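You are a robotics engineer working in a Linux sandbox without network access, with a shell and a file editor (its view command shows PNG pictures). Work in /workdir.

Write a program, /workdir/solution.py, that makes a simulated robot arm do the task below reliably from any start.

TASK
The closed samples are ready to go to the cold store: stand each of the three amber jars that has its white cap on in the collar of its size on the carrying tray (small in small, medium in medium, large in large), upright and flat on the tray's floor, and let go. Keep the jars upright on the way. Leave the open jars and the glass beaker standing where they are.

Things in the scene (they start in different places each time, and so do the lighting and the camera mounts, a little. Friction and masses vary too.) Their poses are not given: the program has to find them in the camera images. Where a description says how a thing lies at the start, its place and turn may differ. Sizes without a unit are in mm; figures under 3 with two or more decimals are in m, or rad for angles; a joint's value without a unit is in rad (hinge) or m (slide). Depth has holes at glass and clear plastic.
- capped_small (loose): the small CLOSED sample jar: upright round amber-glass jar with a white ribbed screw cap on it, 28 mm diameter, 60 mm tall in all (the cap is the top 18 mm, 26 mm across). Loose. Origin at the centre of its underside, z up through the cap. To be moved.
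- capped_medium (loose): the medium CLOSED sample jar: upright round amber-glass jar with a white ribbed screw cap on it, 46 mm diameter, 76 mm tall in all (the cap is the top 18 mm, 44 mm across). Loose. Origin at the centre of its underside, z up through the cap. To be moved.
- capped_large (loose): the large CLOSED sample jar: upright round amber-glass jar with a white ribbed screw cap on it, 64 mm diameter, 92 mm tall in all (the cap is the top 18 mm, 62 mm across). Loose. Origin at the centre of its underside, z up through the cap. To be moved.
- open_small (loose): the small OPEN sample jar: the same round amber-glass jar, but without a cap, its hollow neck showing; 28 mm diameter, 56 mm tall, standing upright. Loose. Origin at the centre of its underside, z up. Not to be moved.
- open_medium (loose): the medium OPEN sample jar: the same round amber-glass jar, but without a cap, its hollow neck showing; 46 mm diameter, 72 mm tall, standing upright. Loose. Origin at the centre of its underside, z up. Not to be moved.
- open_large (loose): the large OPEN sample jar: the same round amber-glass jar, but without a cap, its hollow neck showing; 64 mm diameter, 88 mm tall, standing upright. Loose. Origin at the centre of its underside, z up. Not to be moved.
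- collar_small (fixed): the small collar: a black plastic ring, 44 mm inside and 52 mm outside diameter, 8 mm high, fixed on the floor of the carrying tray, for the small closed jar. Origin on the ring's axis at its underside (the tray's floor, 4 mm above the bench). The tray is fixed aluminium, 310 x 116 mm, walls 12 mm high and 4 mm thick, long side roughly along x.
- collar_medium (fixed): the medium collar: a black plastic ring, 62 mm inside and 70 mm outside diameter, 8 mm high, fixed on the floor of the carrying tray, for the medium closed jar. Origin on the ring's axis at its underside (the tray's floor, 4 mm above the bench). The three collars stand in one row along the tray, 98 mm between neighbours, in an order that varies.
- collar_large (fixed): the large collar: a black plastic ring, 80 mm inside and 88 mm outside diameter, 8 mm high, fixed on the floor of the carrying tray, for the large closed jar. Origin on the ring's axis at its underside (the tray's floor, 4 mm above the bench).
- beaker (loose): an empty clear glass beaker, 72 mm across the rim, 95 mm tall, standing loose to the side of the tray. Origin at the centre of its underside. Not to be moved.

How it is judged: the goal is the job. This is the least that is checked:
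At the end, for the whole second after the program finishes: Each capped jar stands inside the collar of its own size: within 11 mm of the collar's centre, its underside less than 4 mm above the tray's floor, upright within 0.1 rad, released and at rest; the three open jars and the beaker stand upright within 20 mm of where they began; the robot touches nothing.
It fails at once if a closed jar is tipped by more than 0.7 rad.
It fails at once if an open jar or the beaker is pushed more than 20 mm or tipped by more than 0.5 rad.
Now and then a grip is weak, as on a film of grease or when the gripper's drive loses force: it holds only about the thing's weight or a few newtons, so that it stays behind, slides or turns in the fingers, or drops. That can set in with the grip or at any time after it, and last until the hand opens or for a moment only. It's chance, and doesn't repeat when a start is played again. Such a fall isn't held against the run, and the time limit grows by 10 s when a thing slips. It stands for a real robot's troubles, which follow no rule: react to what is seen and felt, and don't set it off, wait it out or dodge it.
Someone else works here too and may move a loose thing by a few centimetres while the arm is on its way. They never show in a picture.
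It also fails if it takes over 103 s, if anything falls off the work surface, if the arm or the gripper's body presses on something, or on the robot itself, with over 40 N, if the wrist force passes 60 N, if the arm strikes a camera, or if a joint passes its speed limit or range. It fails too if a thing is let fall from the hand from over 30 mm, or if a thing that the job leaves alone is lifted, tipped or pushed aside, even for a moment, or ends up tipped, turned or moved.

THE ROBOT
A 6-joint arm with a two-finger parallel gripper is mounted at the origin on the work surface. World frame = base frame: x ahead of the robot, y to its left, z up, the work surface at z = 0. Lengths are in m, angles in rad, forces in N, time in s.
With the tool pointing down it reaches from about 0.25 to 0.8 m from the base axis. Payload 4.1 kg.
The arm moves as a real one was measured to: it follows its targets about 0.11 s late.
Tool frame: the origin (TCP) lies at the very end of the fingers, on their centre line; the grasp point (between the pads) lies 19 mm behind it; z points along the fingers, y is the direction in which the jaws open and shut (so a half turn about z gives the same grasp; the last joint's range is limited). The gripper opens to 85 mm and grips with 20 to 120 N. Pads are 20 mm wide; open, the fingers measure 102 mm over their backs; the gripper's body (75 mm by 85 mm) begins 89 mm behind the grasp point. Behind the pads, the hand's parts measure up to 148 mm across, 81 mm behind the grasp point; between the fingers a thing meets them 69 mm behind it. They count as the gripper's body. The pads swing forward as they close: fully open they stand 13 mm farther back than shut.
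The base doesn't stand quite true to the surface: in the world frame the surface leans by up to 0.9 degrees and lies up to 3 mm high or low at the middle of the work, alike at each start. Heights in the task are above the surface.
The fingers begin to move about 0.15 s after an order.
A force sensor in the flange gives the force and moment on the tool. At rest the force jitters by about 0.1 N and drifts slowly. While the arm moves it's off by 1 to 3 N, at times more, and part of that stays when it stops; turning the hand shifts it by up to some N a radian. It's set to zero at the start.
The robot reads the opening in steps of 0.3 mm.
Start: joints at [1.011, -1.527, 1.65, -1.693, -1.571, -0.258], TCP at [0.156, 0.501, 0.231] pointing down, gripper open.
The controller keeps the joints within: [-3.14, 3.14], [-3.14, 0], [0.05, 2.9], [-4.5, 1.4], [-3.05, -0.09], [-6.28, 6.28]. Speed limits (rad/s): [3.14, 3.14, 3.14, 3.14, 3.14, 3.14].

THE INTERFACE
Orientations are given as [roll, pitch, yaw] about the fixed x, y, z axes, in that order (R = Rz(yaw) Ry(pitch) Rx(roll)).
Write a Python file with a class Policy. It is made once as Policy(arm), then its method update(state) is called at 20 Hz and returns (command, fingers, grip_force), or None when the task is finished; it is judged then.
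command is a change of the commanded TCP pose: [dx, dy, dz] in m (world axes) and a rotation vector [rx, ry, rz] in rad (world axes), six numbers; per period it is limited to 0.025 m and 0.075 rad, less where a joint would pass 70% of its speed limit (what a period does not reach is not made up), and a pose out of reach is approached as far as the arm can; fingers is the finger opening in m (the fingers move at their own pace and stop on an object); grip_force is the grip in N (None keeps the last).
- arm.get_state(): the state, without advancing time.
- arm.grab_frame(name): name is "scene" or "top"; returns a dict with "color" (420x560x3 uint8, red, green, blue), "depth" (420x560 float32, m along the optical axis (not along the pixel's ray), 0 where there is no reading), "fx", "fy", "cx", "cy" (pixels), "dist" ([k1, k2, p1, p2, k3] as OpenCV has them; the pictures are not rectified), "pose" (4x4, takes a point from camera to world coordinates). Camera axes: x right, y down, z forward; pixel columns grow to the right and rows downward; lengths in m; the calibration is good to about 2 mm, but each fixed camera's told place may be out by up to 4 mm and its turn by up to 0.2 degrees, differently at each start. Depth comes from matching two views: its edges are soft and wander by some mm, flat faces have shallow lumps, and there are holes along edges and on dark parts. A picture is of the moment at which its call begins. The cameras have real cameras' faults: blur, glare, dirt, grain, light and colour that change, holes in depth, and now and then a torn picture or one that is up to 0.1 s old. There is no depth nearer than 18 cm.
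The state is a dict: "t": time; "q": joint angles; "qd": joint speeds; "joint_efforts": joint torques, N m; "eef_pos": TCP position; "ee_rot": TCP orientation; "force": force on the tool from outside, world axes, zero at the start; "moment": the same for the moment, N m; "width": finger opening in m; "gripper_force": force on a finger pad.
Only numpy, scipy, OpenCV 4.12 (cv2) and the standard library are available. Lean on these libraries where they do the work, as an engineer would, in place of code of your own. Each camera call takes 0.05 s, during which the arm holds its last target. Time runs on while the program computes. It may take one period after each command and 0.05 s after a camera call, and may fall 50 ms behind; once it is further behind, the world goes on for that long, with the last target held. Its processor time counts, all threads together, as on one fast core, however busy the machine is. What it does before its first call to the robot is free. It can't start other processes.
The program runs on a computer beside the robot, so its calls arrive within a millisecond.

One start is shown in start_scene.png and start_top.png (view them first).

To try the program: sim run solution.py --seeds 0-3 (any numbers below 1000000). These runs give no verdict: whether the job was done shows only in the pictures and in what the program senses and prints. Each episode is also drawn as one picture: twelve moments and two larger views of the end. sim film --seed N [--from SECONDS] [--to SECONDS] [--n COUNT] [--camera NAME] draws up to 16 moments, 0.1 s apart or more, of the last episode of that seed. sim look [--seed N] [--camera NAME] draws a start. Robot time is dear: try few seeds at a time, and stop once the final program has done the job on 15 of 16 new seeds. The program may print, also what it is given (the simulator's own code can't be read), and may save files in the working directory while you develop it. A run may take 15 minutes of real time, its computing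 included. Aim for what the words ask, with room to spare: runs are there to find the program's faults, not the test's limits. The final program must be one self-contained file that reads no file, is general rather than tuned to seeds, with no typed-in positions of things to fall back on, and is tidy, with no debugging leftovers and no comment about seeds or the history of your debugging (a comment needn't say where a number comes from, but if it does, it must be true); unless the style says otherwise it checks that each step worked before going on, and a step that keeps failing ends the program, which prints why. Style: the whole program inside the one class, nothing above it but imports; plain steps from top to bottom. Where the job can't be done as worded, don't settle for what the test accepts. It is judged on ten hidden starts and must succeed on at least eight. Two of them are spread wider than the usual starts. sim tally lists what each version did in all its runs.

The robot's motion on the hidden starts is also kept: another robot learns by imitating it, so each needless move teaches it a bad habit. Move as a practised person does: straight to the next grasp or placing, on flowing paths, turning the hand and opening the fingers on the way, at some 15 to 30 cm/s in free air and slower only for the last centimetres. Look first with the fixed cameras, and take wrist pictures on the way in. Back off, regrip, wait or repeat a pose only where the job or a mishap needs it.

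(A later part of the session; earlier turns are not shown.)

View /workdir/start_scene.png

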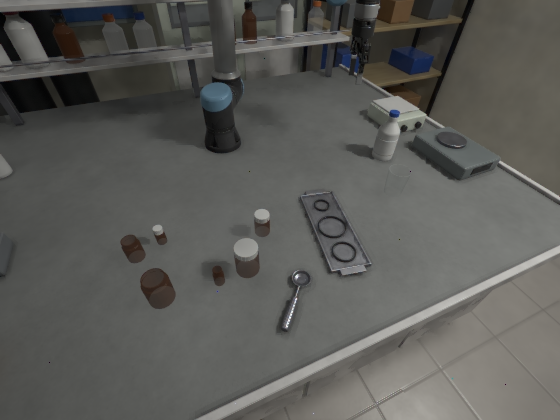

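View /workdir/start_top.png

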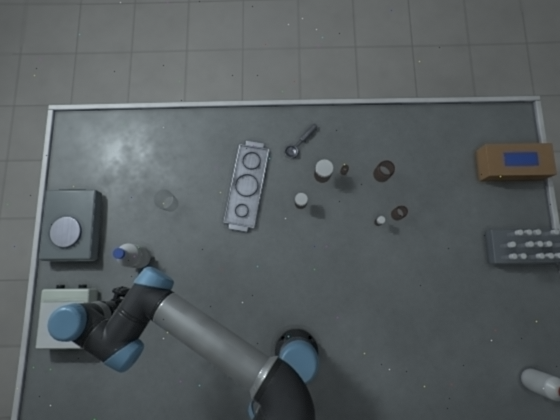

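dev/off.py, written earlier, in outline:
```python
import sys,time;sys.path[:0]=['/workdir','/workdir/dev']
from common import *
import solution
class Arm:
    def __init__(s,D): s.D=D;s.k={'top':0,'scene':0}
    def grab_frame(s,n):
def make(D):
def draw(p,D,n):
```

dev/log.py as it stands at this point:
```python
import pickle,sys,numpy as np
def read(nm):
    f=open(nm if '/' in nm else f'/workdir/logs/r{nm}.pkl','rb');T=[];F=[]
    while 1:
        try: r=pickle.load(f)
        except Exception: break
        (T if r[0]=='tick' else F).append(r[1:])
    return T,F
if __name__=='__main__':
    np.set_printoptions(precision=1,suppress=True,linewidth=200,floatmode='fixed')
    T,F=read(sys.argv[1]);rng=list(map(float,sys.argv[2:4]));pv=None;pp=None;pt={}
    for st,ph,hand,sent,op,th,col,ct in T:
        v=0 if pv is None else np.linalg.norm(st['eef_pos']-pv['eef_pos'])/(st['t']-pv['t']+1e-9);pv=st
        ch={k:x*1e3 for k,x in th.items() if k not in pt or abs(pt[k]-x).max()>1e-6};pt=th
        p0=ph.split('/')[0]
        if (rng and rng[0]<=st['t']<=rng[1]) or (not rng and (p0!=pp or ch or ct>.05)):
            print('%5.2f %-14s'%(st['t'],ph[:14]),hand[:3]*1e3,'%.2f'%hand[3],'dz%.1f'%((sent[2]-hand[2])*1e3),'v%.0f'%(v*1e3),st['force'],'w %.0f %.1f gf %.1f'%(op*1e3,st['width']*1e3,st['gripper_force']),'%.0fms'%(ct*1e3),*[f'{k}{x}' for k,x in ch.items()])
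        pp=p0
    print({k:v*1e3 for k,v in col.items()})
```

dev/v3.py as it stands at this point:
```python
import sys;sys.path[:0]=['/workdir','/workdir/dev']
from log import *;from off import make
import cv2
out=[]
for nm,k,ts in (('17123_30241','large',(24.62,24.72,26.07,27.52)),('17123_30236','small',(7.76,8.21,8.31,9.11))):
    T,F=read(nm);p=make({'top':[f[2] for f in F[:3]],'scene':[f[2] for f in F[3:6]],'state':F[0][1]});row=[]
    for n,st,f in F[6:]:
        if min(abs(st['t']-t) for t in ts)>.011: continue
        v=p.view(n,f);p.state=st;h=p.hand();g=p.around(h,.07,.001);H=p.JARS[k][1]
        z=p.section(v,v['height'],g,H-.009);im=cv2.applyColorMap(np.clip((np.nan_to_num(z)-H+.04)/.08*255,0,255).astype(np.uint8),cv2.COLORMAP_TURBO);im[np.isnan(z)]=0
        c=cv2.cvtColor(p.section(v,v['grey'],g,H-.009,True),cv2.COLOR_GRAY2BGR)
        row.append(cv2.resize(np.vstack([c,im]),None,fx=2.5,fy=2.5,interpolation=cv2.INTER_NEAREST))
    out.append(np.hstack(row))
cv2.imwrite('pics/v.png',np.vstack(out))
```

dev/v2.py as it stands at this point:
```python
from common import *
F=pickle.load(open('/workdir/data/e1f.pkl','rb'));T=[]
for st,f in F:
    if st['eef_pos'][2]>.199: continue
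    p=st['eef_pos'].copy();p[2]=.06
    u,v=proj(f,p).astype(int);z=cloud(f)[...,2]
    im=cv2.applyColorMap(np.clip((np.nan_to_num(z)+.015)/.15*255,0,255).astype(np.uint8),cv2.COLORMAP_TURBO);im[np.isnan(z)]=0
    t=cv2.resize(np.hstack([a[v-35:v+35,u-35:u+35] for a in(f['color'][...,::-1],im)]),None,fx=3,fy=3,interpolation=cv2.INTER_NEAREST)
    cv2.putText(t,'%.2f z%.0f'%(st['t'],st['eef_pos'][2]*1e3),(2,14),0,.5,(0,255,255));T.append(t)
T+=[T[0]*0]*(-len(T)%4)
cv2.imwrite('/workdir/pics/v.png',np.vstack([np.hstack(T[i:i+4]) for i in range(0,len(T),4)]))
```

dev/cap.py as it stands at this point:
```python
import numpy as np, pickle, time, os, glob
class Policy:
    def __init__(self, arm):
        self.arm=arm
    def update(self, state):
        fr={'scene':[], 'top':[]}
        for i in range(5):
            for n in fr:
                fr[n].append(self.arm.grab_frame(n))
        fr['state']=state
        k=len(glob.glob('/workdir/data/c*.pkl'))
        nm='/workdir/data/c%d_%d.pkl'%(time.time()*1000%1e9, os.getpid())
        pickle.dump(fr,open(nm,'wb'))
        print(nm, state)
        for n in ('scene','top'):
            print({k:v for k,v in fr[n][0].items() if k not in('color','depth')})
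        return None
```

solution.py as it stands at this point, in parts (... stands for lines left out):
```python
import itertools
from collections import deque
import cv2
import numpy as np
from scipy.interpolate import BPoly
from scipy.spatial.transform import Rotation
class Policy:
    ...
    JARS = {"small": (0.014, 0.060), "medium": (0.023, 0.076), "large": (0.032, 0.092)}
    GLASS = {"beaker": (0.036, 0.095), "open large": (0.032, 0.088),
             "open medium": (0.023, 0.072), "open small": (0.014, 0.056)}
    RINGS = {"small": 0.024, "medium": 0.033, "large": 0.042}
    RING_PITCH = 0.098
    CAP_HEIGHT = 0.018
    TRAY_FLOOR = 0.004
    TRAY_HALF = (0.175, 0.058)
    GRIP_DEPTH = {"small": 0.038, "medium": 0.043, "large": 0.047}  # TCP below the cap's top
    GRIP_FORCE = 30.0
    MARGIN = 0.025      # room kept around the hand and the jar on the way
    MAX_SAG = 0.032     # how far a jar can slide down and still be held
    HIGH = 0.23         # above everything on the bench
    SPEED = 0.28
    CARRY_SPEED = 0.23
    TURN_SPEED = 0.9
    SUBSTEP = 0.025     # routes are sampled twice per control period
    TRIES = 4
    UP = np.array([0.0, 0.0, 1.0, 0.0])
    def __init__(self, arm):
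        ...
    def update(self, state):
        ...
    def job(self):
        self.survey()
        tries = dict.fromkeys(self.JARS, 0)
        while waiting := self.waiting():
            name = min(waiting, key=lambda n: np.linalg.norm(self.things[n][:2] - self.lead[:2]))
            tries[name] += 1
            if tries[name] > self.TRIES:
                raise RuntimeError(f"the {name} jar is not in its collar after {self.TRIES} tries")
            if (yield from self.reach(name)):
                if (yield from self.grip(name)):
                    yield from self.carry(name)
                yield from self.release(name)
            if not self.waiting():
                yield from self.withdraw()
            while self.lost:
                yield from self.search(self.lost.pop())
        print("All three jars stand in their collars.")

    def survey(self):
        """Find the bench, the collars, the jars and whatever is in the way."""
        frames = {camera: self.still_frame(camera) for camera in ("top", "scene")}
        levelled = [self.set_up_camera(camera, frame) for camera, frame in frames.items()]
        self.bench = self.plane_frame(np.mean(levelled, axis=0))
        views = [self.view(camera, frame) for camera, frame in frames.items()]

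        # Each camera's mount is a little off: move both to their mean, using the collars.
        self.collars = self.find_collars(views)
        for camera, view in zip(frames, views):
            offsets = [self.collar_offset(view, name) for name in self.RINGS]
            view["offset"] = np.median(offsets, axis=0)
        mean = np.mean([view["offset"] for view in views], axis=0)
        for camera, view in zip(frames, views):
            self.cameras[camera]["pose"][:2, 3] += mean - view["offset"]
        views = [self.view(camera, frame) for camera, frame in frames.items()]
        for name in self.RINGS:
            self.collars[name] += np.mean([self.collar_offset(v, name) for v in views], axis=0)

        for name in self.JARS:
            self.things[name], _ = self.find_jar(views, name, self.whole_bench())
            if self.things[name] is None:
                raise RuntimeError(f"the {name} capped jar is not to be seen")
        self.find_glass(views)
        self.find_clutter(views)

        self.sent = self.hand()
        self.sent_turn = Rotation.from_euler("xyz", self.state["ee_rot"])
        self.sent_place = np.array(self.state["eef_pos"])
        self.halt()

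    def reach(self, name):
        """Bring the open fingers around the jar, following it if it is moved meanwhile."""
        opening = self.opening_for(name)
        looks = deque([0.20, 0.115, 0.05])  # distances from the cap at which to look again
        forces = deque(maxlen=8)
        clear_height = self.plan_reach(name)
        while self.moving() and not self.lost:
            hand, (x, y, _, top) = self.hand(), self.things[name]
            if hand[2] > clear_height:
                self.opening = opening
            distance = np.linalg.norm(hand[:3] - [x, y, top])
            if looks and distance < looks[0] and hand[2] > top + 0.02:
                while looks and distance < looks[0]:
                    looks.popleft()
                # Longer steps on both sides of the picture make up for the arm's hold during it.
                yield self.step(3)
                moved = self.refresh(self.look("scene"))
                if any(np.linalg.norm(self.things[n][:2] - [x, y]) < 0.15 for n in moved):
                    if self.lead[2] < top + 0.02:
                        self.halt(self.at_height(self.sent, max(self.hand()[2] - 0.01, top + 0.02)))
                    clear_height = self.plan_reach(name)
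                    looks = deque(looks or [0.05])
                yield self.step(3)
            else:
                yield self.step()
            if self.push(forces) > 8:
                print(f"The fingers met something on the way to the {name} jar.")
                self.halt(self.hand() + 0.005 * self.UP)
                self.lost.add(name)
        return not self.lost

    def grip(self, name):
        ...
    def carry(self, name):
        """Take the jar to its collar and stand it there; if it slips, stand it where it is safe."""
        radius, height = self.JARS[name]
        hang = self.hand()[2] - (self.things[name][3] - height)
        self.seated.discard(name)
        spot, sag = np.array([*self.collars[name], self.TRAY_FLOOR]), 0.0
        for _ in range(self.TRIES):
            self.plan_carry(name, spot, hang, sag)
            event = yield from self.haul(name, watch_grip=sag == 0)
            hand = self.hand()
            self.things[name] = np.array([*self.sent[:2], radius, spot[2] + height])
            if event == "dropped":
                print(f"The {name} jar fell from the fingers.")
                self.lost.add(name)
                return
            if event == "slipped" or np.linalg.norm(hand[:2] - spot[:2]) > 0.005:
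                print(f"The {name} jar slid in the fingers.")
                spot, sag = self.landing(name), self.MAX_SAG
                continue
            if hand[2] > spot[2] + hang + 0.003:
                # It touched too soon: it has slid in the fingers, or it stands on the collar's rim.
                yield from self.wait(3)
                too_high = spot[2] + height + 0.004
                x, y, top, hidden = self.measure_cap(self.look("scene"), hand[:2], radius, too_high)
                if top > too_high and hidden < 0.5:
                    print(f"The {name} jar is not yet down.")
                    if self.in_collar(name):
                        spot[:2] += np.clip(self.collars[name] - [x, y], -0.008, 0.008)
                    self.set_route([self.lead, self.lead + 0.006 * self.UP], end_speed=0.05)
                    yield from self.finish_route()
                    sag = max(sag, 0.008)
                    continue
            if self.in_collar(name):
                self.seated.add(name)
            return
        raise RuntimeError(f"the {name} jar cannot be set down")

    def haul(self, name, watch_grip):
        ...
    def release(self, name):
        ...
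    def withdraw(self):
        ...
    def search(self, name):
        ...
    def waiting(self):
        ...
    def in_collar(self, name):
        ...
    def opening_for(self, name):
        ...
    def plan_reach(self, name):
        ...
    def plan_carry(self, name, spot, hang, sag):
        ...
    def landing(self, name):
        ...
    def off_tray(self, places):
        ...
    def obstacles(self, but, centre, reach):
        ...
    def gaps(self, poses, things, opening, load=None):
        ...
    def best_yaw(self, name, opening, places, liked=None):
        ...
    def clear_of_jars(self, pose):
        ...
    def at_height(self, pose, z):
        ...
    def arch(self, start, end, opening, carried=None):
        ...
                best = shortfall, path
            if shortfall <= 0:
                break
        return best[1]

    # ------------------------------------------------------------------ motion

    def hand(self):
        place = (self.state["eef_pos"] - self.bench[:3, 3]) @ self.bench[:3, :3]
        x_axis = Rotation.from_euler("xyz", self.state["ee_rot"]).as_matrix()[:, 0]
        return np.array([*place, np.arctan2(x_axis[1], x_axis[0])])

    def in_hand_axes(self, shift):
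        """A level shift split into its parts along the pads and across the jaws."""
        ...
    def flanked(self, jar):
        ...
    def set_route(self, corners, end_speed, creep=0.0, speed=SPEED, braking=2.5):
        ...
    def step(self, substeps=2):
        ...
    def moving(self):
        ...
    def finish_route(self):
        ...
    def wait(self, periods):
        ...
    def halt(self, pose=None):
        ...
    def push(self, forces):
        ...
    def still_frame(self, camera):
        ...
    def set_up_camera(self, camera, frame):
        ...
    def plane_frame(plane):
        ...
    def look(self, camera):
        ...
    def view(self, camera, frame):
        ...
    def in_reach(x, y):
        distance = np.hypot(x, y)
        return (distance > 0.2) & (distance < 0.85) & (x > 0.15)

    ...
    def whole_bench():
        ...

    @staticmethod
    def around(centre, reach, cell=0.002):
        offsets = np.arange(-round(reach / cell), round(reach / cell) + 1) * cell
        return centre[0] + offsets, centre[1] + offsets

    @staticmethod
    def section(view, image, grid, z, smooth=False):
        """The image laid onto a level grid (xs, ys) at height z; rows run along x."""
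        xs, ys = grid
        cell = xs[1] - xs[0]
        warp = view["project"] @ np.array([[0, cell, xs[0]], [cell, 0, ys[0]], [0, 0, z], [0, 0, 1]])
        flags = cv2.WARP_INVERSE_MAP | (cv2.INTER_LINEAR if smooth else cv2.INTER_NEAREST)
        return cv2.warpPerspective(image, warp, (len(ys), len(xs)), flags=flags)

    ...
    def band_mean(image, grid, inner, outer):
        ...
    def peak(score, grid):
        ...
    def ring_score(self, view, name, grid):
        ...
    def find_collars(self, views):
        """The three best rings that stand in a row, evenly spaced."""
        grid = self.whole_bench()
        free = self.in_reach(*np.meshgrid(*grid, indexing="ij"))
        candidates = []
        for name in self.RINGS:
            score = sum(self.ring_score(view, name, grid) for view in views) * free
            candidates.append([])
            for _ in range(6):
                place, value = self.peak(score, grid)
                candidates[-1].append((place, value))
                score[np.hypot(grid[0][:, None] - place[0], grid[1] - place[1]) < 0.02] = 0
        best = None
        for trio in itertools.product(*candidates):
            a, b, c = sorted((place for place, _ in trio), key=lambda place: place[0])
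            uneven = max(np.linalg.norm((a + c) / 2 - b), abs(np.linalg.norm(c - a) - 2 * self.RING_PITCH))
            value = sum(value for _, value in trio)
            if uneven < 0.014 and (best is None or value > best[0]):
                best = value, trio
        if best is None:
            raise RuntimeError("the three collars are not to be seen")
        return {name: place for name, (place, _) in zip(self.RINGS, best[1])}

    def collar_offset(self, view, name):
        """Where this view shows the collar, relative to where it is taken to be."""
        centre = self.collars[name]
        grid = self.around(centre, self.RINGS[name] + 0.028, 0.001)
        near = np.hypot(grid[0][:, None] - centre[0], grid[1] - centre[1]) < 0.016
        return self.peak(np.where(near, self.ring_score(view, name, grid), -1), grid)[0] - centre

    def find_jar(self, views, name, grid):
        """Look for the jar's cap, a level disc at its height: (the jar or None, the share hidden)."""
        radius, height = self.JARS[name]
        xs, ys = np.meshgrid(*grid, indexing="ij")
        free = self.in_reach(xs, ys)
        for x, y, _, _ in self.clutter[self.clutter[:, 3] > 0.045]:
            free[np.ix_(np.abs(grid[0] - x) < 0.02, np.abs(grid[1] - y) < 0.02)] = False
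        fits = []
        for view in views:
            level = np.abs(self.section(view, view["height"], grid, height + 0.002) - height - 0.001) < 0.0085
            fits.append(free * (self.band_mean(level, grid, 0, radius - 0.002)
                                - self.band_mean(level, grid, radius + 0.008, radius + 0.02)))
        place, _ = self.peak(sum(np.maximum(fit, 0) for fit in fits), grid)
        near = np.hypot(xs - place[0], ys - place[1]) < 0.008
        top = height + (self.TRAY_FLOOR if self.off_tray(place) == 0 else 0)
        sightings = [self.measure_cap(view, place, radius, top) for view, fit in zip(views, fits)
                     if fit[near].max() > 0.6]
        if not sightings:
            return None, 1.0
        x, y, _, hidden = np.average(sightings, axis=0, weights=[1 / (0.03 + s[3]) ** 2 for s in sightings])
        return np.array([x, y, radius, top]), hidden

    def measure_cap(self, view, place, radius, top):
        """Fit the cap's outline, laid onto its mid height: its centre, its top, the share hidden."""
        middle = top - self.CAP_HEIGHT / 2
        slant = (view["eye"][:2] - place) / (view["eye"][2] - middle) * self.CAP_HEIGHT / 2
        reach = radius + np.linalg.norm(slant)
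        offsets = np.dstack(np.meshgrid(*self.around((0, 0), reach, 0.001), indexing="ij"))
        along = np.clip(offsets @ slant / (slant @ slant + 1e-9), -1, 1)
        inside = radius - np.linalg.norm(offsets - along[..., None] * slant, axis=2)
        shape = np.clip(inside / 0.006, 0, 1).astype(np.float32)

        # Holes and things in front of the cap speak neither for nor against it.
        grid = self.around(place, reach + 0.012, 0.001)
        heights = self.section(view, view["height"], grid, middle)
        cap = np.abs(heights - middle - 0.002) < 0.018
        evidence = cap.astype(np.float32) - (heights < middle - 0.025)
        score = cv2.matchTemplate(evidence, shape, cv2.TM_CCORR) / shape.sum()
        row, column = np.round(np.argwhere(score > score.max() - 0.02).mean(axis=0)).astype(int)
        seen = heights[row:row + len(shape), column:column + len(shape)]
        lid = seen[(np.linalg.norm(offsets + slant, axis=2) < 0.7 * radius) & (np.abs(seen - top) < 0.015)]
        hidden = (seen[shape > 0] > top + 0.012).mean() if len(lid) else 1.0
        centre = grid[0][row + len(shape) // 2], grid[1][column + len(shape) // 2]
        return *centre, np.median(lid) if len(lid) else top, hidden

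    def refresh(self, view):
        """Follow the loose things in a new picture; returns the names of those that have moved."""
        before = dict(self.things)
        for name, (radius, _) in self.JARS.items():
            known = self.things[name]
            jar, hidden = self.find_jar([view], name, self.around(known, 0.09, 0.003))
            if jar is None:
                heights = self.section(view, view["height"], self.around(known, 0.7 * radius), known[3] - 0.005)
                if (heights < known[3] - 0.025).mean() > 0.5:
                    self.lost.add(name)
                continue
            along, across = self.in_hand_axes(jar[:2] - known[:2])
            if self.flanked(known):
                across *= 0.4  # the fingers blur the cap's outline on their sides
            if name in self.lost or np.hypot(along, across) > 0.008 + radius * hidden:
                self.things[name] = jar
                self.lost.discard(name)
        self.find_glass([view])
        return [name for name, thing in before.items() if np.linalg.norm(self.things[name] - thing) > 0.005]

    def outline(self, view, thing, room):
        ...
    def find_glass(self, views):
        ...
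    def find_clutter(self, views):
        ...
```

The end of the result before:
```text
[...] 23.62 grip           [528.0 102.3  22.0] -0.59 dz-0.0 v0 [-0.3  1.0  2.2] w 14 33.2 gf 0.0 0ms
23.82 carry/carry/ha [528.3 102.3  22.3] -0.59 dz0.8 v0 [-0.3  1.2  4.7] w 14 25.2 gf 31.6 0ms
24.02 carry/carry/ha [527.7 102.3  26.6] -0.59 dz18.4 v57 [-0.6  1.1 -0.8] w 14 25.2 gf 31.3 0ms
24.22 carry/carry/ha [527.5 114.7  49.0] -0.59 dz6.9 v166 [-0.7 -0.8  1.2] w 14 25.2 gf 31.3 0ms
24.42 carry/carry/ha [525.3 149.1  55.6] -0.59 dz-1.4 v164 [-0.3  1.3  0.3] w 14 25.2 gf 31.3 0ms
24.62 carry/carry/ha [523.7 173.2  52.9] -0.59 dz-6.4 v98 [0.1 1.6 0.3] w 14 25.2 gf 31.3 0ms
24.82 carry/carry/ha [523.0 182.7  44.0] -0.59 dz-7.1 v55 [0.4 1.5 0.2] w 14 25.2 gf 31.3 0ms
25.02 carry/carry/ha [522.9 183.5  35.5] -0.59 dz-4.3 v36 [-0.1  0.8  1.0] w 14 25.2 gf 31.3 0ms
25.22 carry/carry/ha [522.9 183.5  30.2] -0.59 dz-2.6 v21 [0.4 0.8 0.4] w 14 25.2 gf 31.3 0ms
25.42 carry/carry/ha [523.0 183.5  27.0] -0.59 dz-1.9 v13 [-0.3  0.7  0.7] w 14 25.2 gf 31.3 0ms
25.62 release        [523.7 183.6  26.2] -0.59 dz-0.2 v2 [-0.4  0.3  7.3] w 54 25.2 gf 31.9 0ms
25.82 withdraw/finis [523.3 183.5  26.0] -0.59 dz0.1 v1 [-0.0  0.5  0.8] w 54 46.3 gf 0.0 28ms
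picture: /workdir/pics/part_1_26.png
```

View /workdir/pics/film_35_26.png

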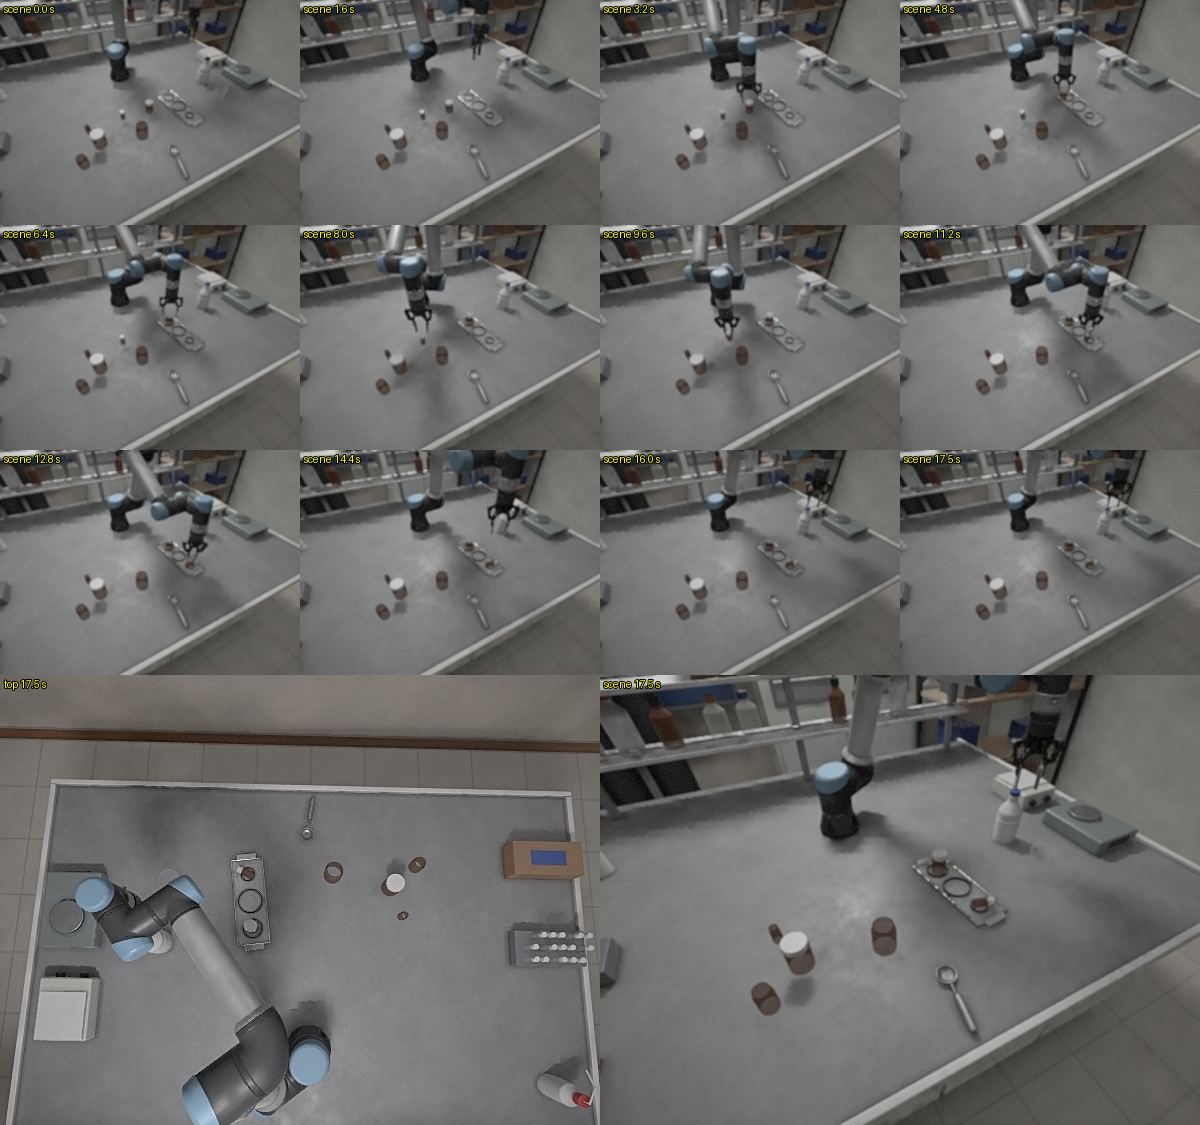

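```bash
cd /workdir; python3 - <<'E'
s=open('solution.py').read()
def rep(a,b,n=1):
    global s
    assert s.count(a)==n,(s.count(a),a)
    s=s.replace(a,b)
rep('''        self.survey()
        tries''','''        for _ in range(self.TRIES):
            unseen = self.survey()
            if not unseen:
                break
        else:
            raise RuntimeError(f"the cameras do not show {unseen}")
        self.take_over()

        tries''')
a=s.index("    def survey(self):");b=s.index("    def reach(self")
s=s[:a]+'''    def survey(self):
        """Find the bench, the collars, the jars and whatever is in the way; returns what is not seen."""
        frames = {camera: self.still_frame(camera) for camera in ("top", "scene")}
        planes = [self.set_up_camera(camera, frame) for camera, frame in frames.items()]
        self.bench = self.plane_frame(np.mean(planes, axis=0))
        views = [self.view(camera, frame) for camera, frame in frames.items()]
        self.collars = self.find_collars(views)
        if not self.collars:
            return "the three collars"

        # Each camera's told place is a little off: move both to their mean, going by the collars.
        offsets = [np.median([self.collar_offset([view], name) for name in self.RINGS], axis=0) for view in views]
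        for camera, offset in zip(frames, offsets):
            self.cameras[camera]["pose"][:2, 3] += np.mean(offsets, axis=0) - offset
        views = [self.view(camera, frame) for camera, frame in frames.items()]
        for name in self.RINGS:
            self.collars[name] += self.collar_offset(views, name)

        for name in self.JARS:
            self.things[name], _ = self.find_jar(views, name, self.whole_bench())
            if self.things[name] is None:
                return f"the {name} capped jar"
        self.find_glass(views)
        self.find_clutter(views)
        return None

'''+s[b:]
rep('''    def hand(self):
''','''    def take_over(self):
        """Start commanding from where the arm stands."""
        self.sent_place = np.array(self.state["eef_pos"])
        self.sent_turn = Rotation.from_euler("xyz", self.state["ee_rot"])
        self.sent = self.hand()
        self.halt()

    def hand(self):
''')
rep('''        if best is None:
            raise RuntimeError("the three collars are not to be seen")
        return {name: place for name, (place, _) in zip(self.RINGS, best[1])}
''','''        return {name: place for name, (place, _) in zip(self.RINGS, best[1])} if best else {}
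''')
rep('''    def collar_offset(self, view, name):
        """Where this view shows the collar''','''    def collar_offset(self, views, name):
        """Where the views show the collar''')
rep('''        return self.peak(np.where(near, self.ring_score(view, name, grid), -1), grid)[0] - centre
''','''        score = sum(self.ring_score(view, name, grid) for view in views)
        return self.peak(np.where(near, score, -np.inf), grid)[0] - centre
''')
rep("def section(view, image, grid, z, smooth=False):","def section(view, image, grid, z, smooth=False, outside=0):")
rep('''(len(ys), len(xs)), flags=flags)
''','''(len(ys), len(xs)), flags=flags, borderValue=outside)

    def heights(self, view, grid, z):
        """The height of what is seen along the line of sight through each cell of the grid at z."""
        return self.section(view, view["height"], grid, z, outside=np.nan)
''')
s=s.replace('self.section(view, view["height"], grid, height + 0.002)','self.heights(view, grid, height + 0.002)').replace('self.section(view, view["height"], grid, middle)','self.heights(view, grid, middle)').replace('self.section(view, view["height"], self.around(known, 0.7','self.heights(view, self.around(known, 0.7')
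rep("(distance < 0.85)","(distance < 0.9)")
open('solution.py','w').write(s)
E
sed -i 's/range(5)/range(3)/; /print({k/d; /for n in (.scene.,.top.):/d; s/print(nm, state)/print(nm)/' dev/cap.py; sim run dev/cap.py --seeds 100-139 >/dev/null; i=16; for f in $(ls data/c*.pkl | sort); do mv $f data/s$i.pkl; i=$((i+1)); done
cat > dev/marg.py <<'E'
import sys;sys.path[:0]=['/workdir','/workdir/dev']
from off import *
np.set_printoptions(precision=2,suppress=True,linewidth=220)
R=[];T=[]
for i in range(56):
    D=load(i);p=solution.Policy(Arm(D));p.state=D['state'];vals=[];pk=p.peak
    fg=p.find_glass
    def find_glass(v):
        def peak(s,g):
            r=pk(s,g);vals.append(r[1]);return r
        p.peak=peak;fg(v);p.peak=pk
    p.find_glass=find_glass
    u=p.survey();p.arm=Arm(D);V=[p.view(n,p.still_frame(n)) for n in('top','scene')]
    c=np.array(sorted(p.collars.values(),key=lambda c:c[0]))
    row=[abs(np.linalg.norm(c[2]-c[0])-.196)*1e3,np.linalg.norm(c[1]-(c[0]+c[2])/2)*1e3]
    dis=max(np.linalg.norm(p.collar_offset(V[:1],k)-p.collar_offset(V[1:],k)) for k in p.RINGS)*1e3
    g=p.whole_bench();cm=[]
    for k,(r,H) in p.JARS.items():
        s=0
        for v in V:
            l=abs(p.heights(v,g,H+.002)-H-.001)<.0085;s=s+np.maximum(p.band_mean(l,g,0,r-.002)-p.band_mean(l,g,r+.008,r+.02),0)
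        s=s*p.in_reach(*np.meshgrid(*g,indexing='ij'));b=s.max();s[np.hypot(g[0][:,None]-p.things[k][0],g[1]-p.things[k][1])<.04]=0;cm+=[b,s.max()]
    rs=[]
    for k in p.RINGS:
        s=sum(p.ring_score(v,k,g) for v in V)*p.in_reach(*np.meshgrid(*g,indexing='ij'));d=np.hypot(g[0][:,None]-p.collars[k][0],g[1]-p.collars[k][1]);rs.append(s[d<.01].max()/s[d>.02].max())
    R.append(row+[dis]+cm+vals+rs)
    if u or len(p.things)<7: print(i,u,list(p.things))
    if i>=16: T.append(draw(p,D,'scene'))
R=np.array(R);print('pitch mid camdis | cap true/false x3 | glass x4 | ring ratio x3');print(R.min(0));print(np.median(R,0));print(R.max(0));print(R.argmin(0),R.argmax(0))
cv2.imwrite('/workdir/pics/v.png',cv2.resize(np.vstack([np.hstack(T[i:i+5]) for i in range(0,len(T),5)]),None,fx=.48,fy=.48,interpolation=cv2.INTER_AREA))
E
OMP_NUM_THREADS=1 python3 dev/marg.py
cat > dev/plot.py <<'E'
import sys;sys.path[:0]=['/workdir/dev']
from log import *;import cv2
O=[]
for nm in sys.argv[1:]:
    T,F=read(nm);im=np.full((900,800,3),255,np.uint8)
    xy=lambda p:(int(400-p[1]*750),int(560-(p[0]-.1)*750));yz=lambda p:(int(400-p[1]*750),int(740-p[2]*750))
    for k,t in T[0][5].items():
        c=(0,150,0) if ' ' not in k and k!='beaker' else (0,140,200);cv2.circle(im,xy(t),int(t[2]*750),c,1,16);cv2.rectangle(im,yz((0,t[1]+t[2],0)),yz((0,t[1]-t[2],t[3])),c,1)
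    for c in T[0][6].values(): cv2.circle(im,xy(c),25,(0,0,0),1,16)
    for a,b in zip(T,T[1:]):
        c=(0,0,255) if 'carry' in b[1] else (255,0,0)
        cv2.line(im,xy(a[2]),xy(b[2]),c,1,16);cv2.line(im,yz(a[2]),yz(b[2]),c,1,16)
    v=[(b[0]['t'],np.linalg.norm(b[2][:3]-a[2][:3])/(b[0]['t']-a[0]['t'])) for a,b in zip(T,T[1:])]
    cv2.polylines(im,[np.int32([(t*26,890-s*400) for t,s in v])],0,(0,0,0),1,16);O.append(im)
cv2.imwrite('/workdir/pics/p.png',np.hstack(O))
E
python3 dev/plot.py 16950656 17459_15111; python3 dev/log.py 17459_15111 3.0 5.2 | cut -c1-140
```

View /workdir/pics/v.png

View /workdir/pics/p.png

```text
pitch mid camdis | cap true/false x3 | glass x4 | ring ratio x3
[0.   0.   0.   1.21 0.99 1.32 0.84 1.68 0.53 0.72 0.73 0.64 0.46 1.26 1.61 1.43]
[0.5  0.5  1.   1.5  1.1  1.71 1.08 1.77 0.62 0.75 0.87 0.81 0.68 2.39 2.82 2.78]
[1.24 1.   2.24 1.74 1.36 1.83 1.28 1.89 0.69 0.78 0.89 0.87 0.77 3.3  3.69 4.7 ]
[27  2 13 29 47 35  0 51  5  2 38 40 43 34 11 34] [43 28 19 17 20 41 42 27 53 13  5 21 40 27 33 50]
 3.02 reach/reach    [474.4  -9.0 153.7] -0.20 dz-7.7 v280 [-3.1  2.1  0.2] w 72 72.0 gf 0.0 0ms
 3.07 reach/reach    [481.1 -19.5 151.6] -0.23 dz-8.6 v252 [-2.0  1.2  1.3] w 72 72.0 gf 0.0 0ms
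 3.12 reach/reach    [488.6 -31.6 149.1] -0.26 dz-9.2 v290 [-1.6  0.6 -0.3] w 72 72.0 gf 0.0 0ms
 3.17 reach/reach    [496.1 -43.6 146.4] -0.30 dz-9.9 v288 [-1.3  0.9 -0.2] w 72 72.0 gf 0.0 0ms
 3.22 reach/reach    [503.4 -55.4 143.4] -0.33 dz-13.3 v284 [-1.0  1.5  1.0] w 72 72.0 gf 0.0 0ms
 3.27 reach/reach    [510.8 -67.2 140.2] -0.36 dz-18.4 v285 [-1.2  1.8  0.9] w 72 72.0 gf 0.0 8ms
 3.37 reach/reach    [524.5 -89.7 132.4] -0.43 dz-17.9 v275 [-1.7  0.8  2.1] w 72 72.0 gf 0.0 1ms
 3.42 reach/reach    [530.3 -98.8 128.1] -0.45 dz-22.0 v231 [-1.1 -0.1  1.6] w 72 72.0 gf 0.0 0ms
 3.47 reach/reach    [ 535.9 -107.7  122.1] -0.48 dz-29.0 v244 [-0.6 -1.0  0.6] w 72 72.0 gf 0.0 0ms
 3.52 reach/reach    [ 540.1 -114.6  114.6] -0.50 dz-10.0 v220 [-0.3 -1.0  1.5] w 72 72.0 gf 0.0 30ms medium[ 528.2 -102.2   23.0   76.0]
 3.62 reach/reach    [ 543.7 -121.3   98.3] -0.52 dz6.0 v180 [-1.2  0.1 -4.0] w 72 72.0 gf 0.0 0ms
 3.67 reach/reach    [ 543.7 -121.9   98.4] -0.52 dz4.8 v12 [-1.2 -0.0 -0.3] w 72 72.0 gf 0.0 31ms
 3.77 reach/reach    [ 543.2 -120.7  103.2] -0.52 dz-2.5 v50 [ 0.2 -1.3  0.3] w 72 72.0 gf 0.0 0ms
 3.82 reach/reach    [ 541.2 -118.2  103.5] -0.53 dz-7.5 v66 [-0.8 -0.9  0.6] w 72 72.0 gf 0.0 0ms
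 3.87 reach/reach    [ 537.8 -114.0  102.4] -0.53 dz-13.1 v110 [-1.9 -0.4  0.5] w 72 72.0 gf 0.0 0ms
 3.92 reach/reach    [ 534.4 -109.6   99.8] -0.53 dz-18.0 v123 [-1.8  0.7  2.1] w 72 72.0 gf 0.0 0ms
 3.97 reach/reach    [ 531.6 -106.2   95.3] -0.53 dz-20.7 v125 [-2.7  0.2  1.5] w 72 72.0 gf 0.0 0ms
 4.02 reach/reach    [ 529.9 -104.0   89.2] -0.53 dz-21.3 v133 [-2.3  0.9  0.4] w 72 72.0 gf 0.0 0ms
 4.07 reach/reach    [ 529.0 -102.9   82.4] -0.53 dz-20.4 v140 [-1.5  0.1  1.0] w 72 72.0 gf 0.0 0ms
 4.12 reach/reach    [ 528.6 -102.5   75.5] -0.53 dz-19.0 v138 [-2.2 -0.8  0.4] w 72 72.0 gf 0.0 0ms
 4.17 reach/reach    [ 528.4 -102.3   69.0] -0.53 dz-17.5 v131 [-1.6  0.4  0.4] w 72 72.0 gf 0.0 0ms
 4.22 reach/reach    [ 528.3 -102.3   62.9] -0.53 dz-16.0 v121 [-1.4  0.3 -0.2] w 72 72.0 gf 0.0 0ms
 4.27 reach/reach    [ 528.2 -102.2   57.3] -0.53 dz-14.6 v111 [-2.2 -0.0  0.8] w 72 72.0 gf 0.0 1ms
 4.32 reach/reach    [ 528.2 -102.2   52.2] -0.53 dz-13.2 v102 [-2.8 -0.6  1.4] w 72 72.0 gf 0.0 0ms
 4.37 reach/reach    [ 528.2 -102.2   47.6] -0.53 dz-11.6 v93 [-1.8 -0.3  0.7] w 72 72.0 gf 0.0 0ms
 4.42 reach/reach    [ 528.2 -102.2   43.4] -0.53 dz-9.4 v84 [-1.6 -0.6  0.8] w 72 72.0 gf 0.0 0ms
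 4.47 reach/reach    [ 528.1 -102.2   39.8] -0.53 dz-6.6 v73 [-1.9 -0.1  0.6] w 72 72.0 gf 0.0 0ms
 4.52 reach/reach    [ 528.1 -102.2   36.9] -0.53 dz-3.9 v57 [-1.6  0.3  0.2] w 72 72.0 gf 0.0 0ms
 4.57 grip           [ 528.1 -102.2   34.9] -0.53 dz-1.9 v40 [-2.4  0.4 -0.4] w 32 72.0 gf 0.0 0ms
 4.62 grip           [ 528.1 -102.2   33.8] -0.53 dz-0.8 v23 [-2.3  0.1  1.3] w 32 72.0 gf 0.0 30ms
 4.72 grip           [ 528.2 -102.2   33.1] -0.53 dz-0.1 v7 [-1.9  0.4  1.1] w 32 72.0 gf 0.0 0ms
 4.77 grip           [ 528.2 -102.2   33.0] -0.53 dz-0.0 v1 [-1.7  0.3  1.2] w 32 66.0 gf 0.0 0ms
 4.82 grip           [ 528.2 -102.2   33.0] -0.53 dz-0.0 v0 [-1.6  0.1  1.0] w 32 58.6 gf 0.0 0ms
 4.87 grip           [ 528.2 -102.2   33.0] -0.53 dz-0.0 v0 [-1.5  0.6  1.0] w 32 51.1 gf 0.0 1ms
 4.92 grip           [ 528.3 -102.2   33.1] -0.53 dz-0.1 v3 [-6.8  2.5 25.6] w 32 43.9 gf 27.1 0ms
 4.97 carry/carry/ha [ 528.6 -102.4   33.5] -0.53 dz-0.3 v9 [-1.0  0.4  6.0] w 32 43.7 gf 31.5 0ms
 5.02 carry/carry/ha [ 528.6 -102.4   33.5] -0.53 dz0.6 v0 [-1.3 -0.1  5.8] w 32 43.7 gf 31.5 1ms
 5.07 carry/carry/ha [ 528.6 -102.4   33.5] -0.53 dz3.2 v1 [-0.9  0.0  3.6] w 32 43.7 gf 31.4 0ms
 5.12 carry/carry/ha [ 528.3 -102.2   33.7] -0.53 dz8.0 v7 [-1.8  0.2 -0.7] w 32 43.7 gf 31.0 0ms
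 5.17 carry/carry/ha [ 528.0 -102.1   34.8] -0.53 dz13.4 v23 [-1.6  0.1 -1.3] w 32 43.7 gf 31.0 1ms
{'small': array([564.5, 296.0]), 'medium': array([470.0, 323.0]), 'large': array([376.0, 350.0])}
```

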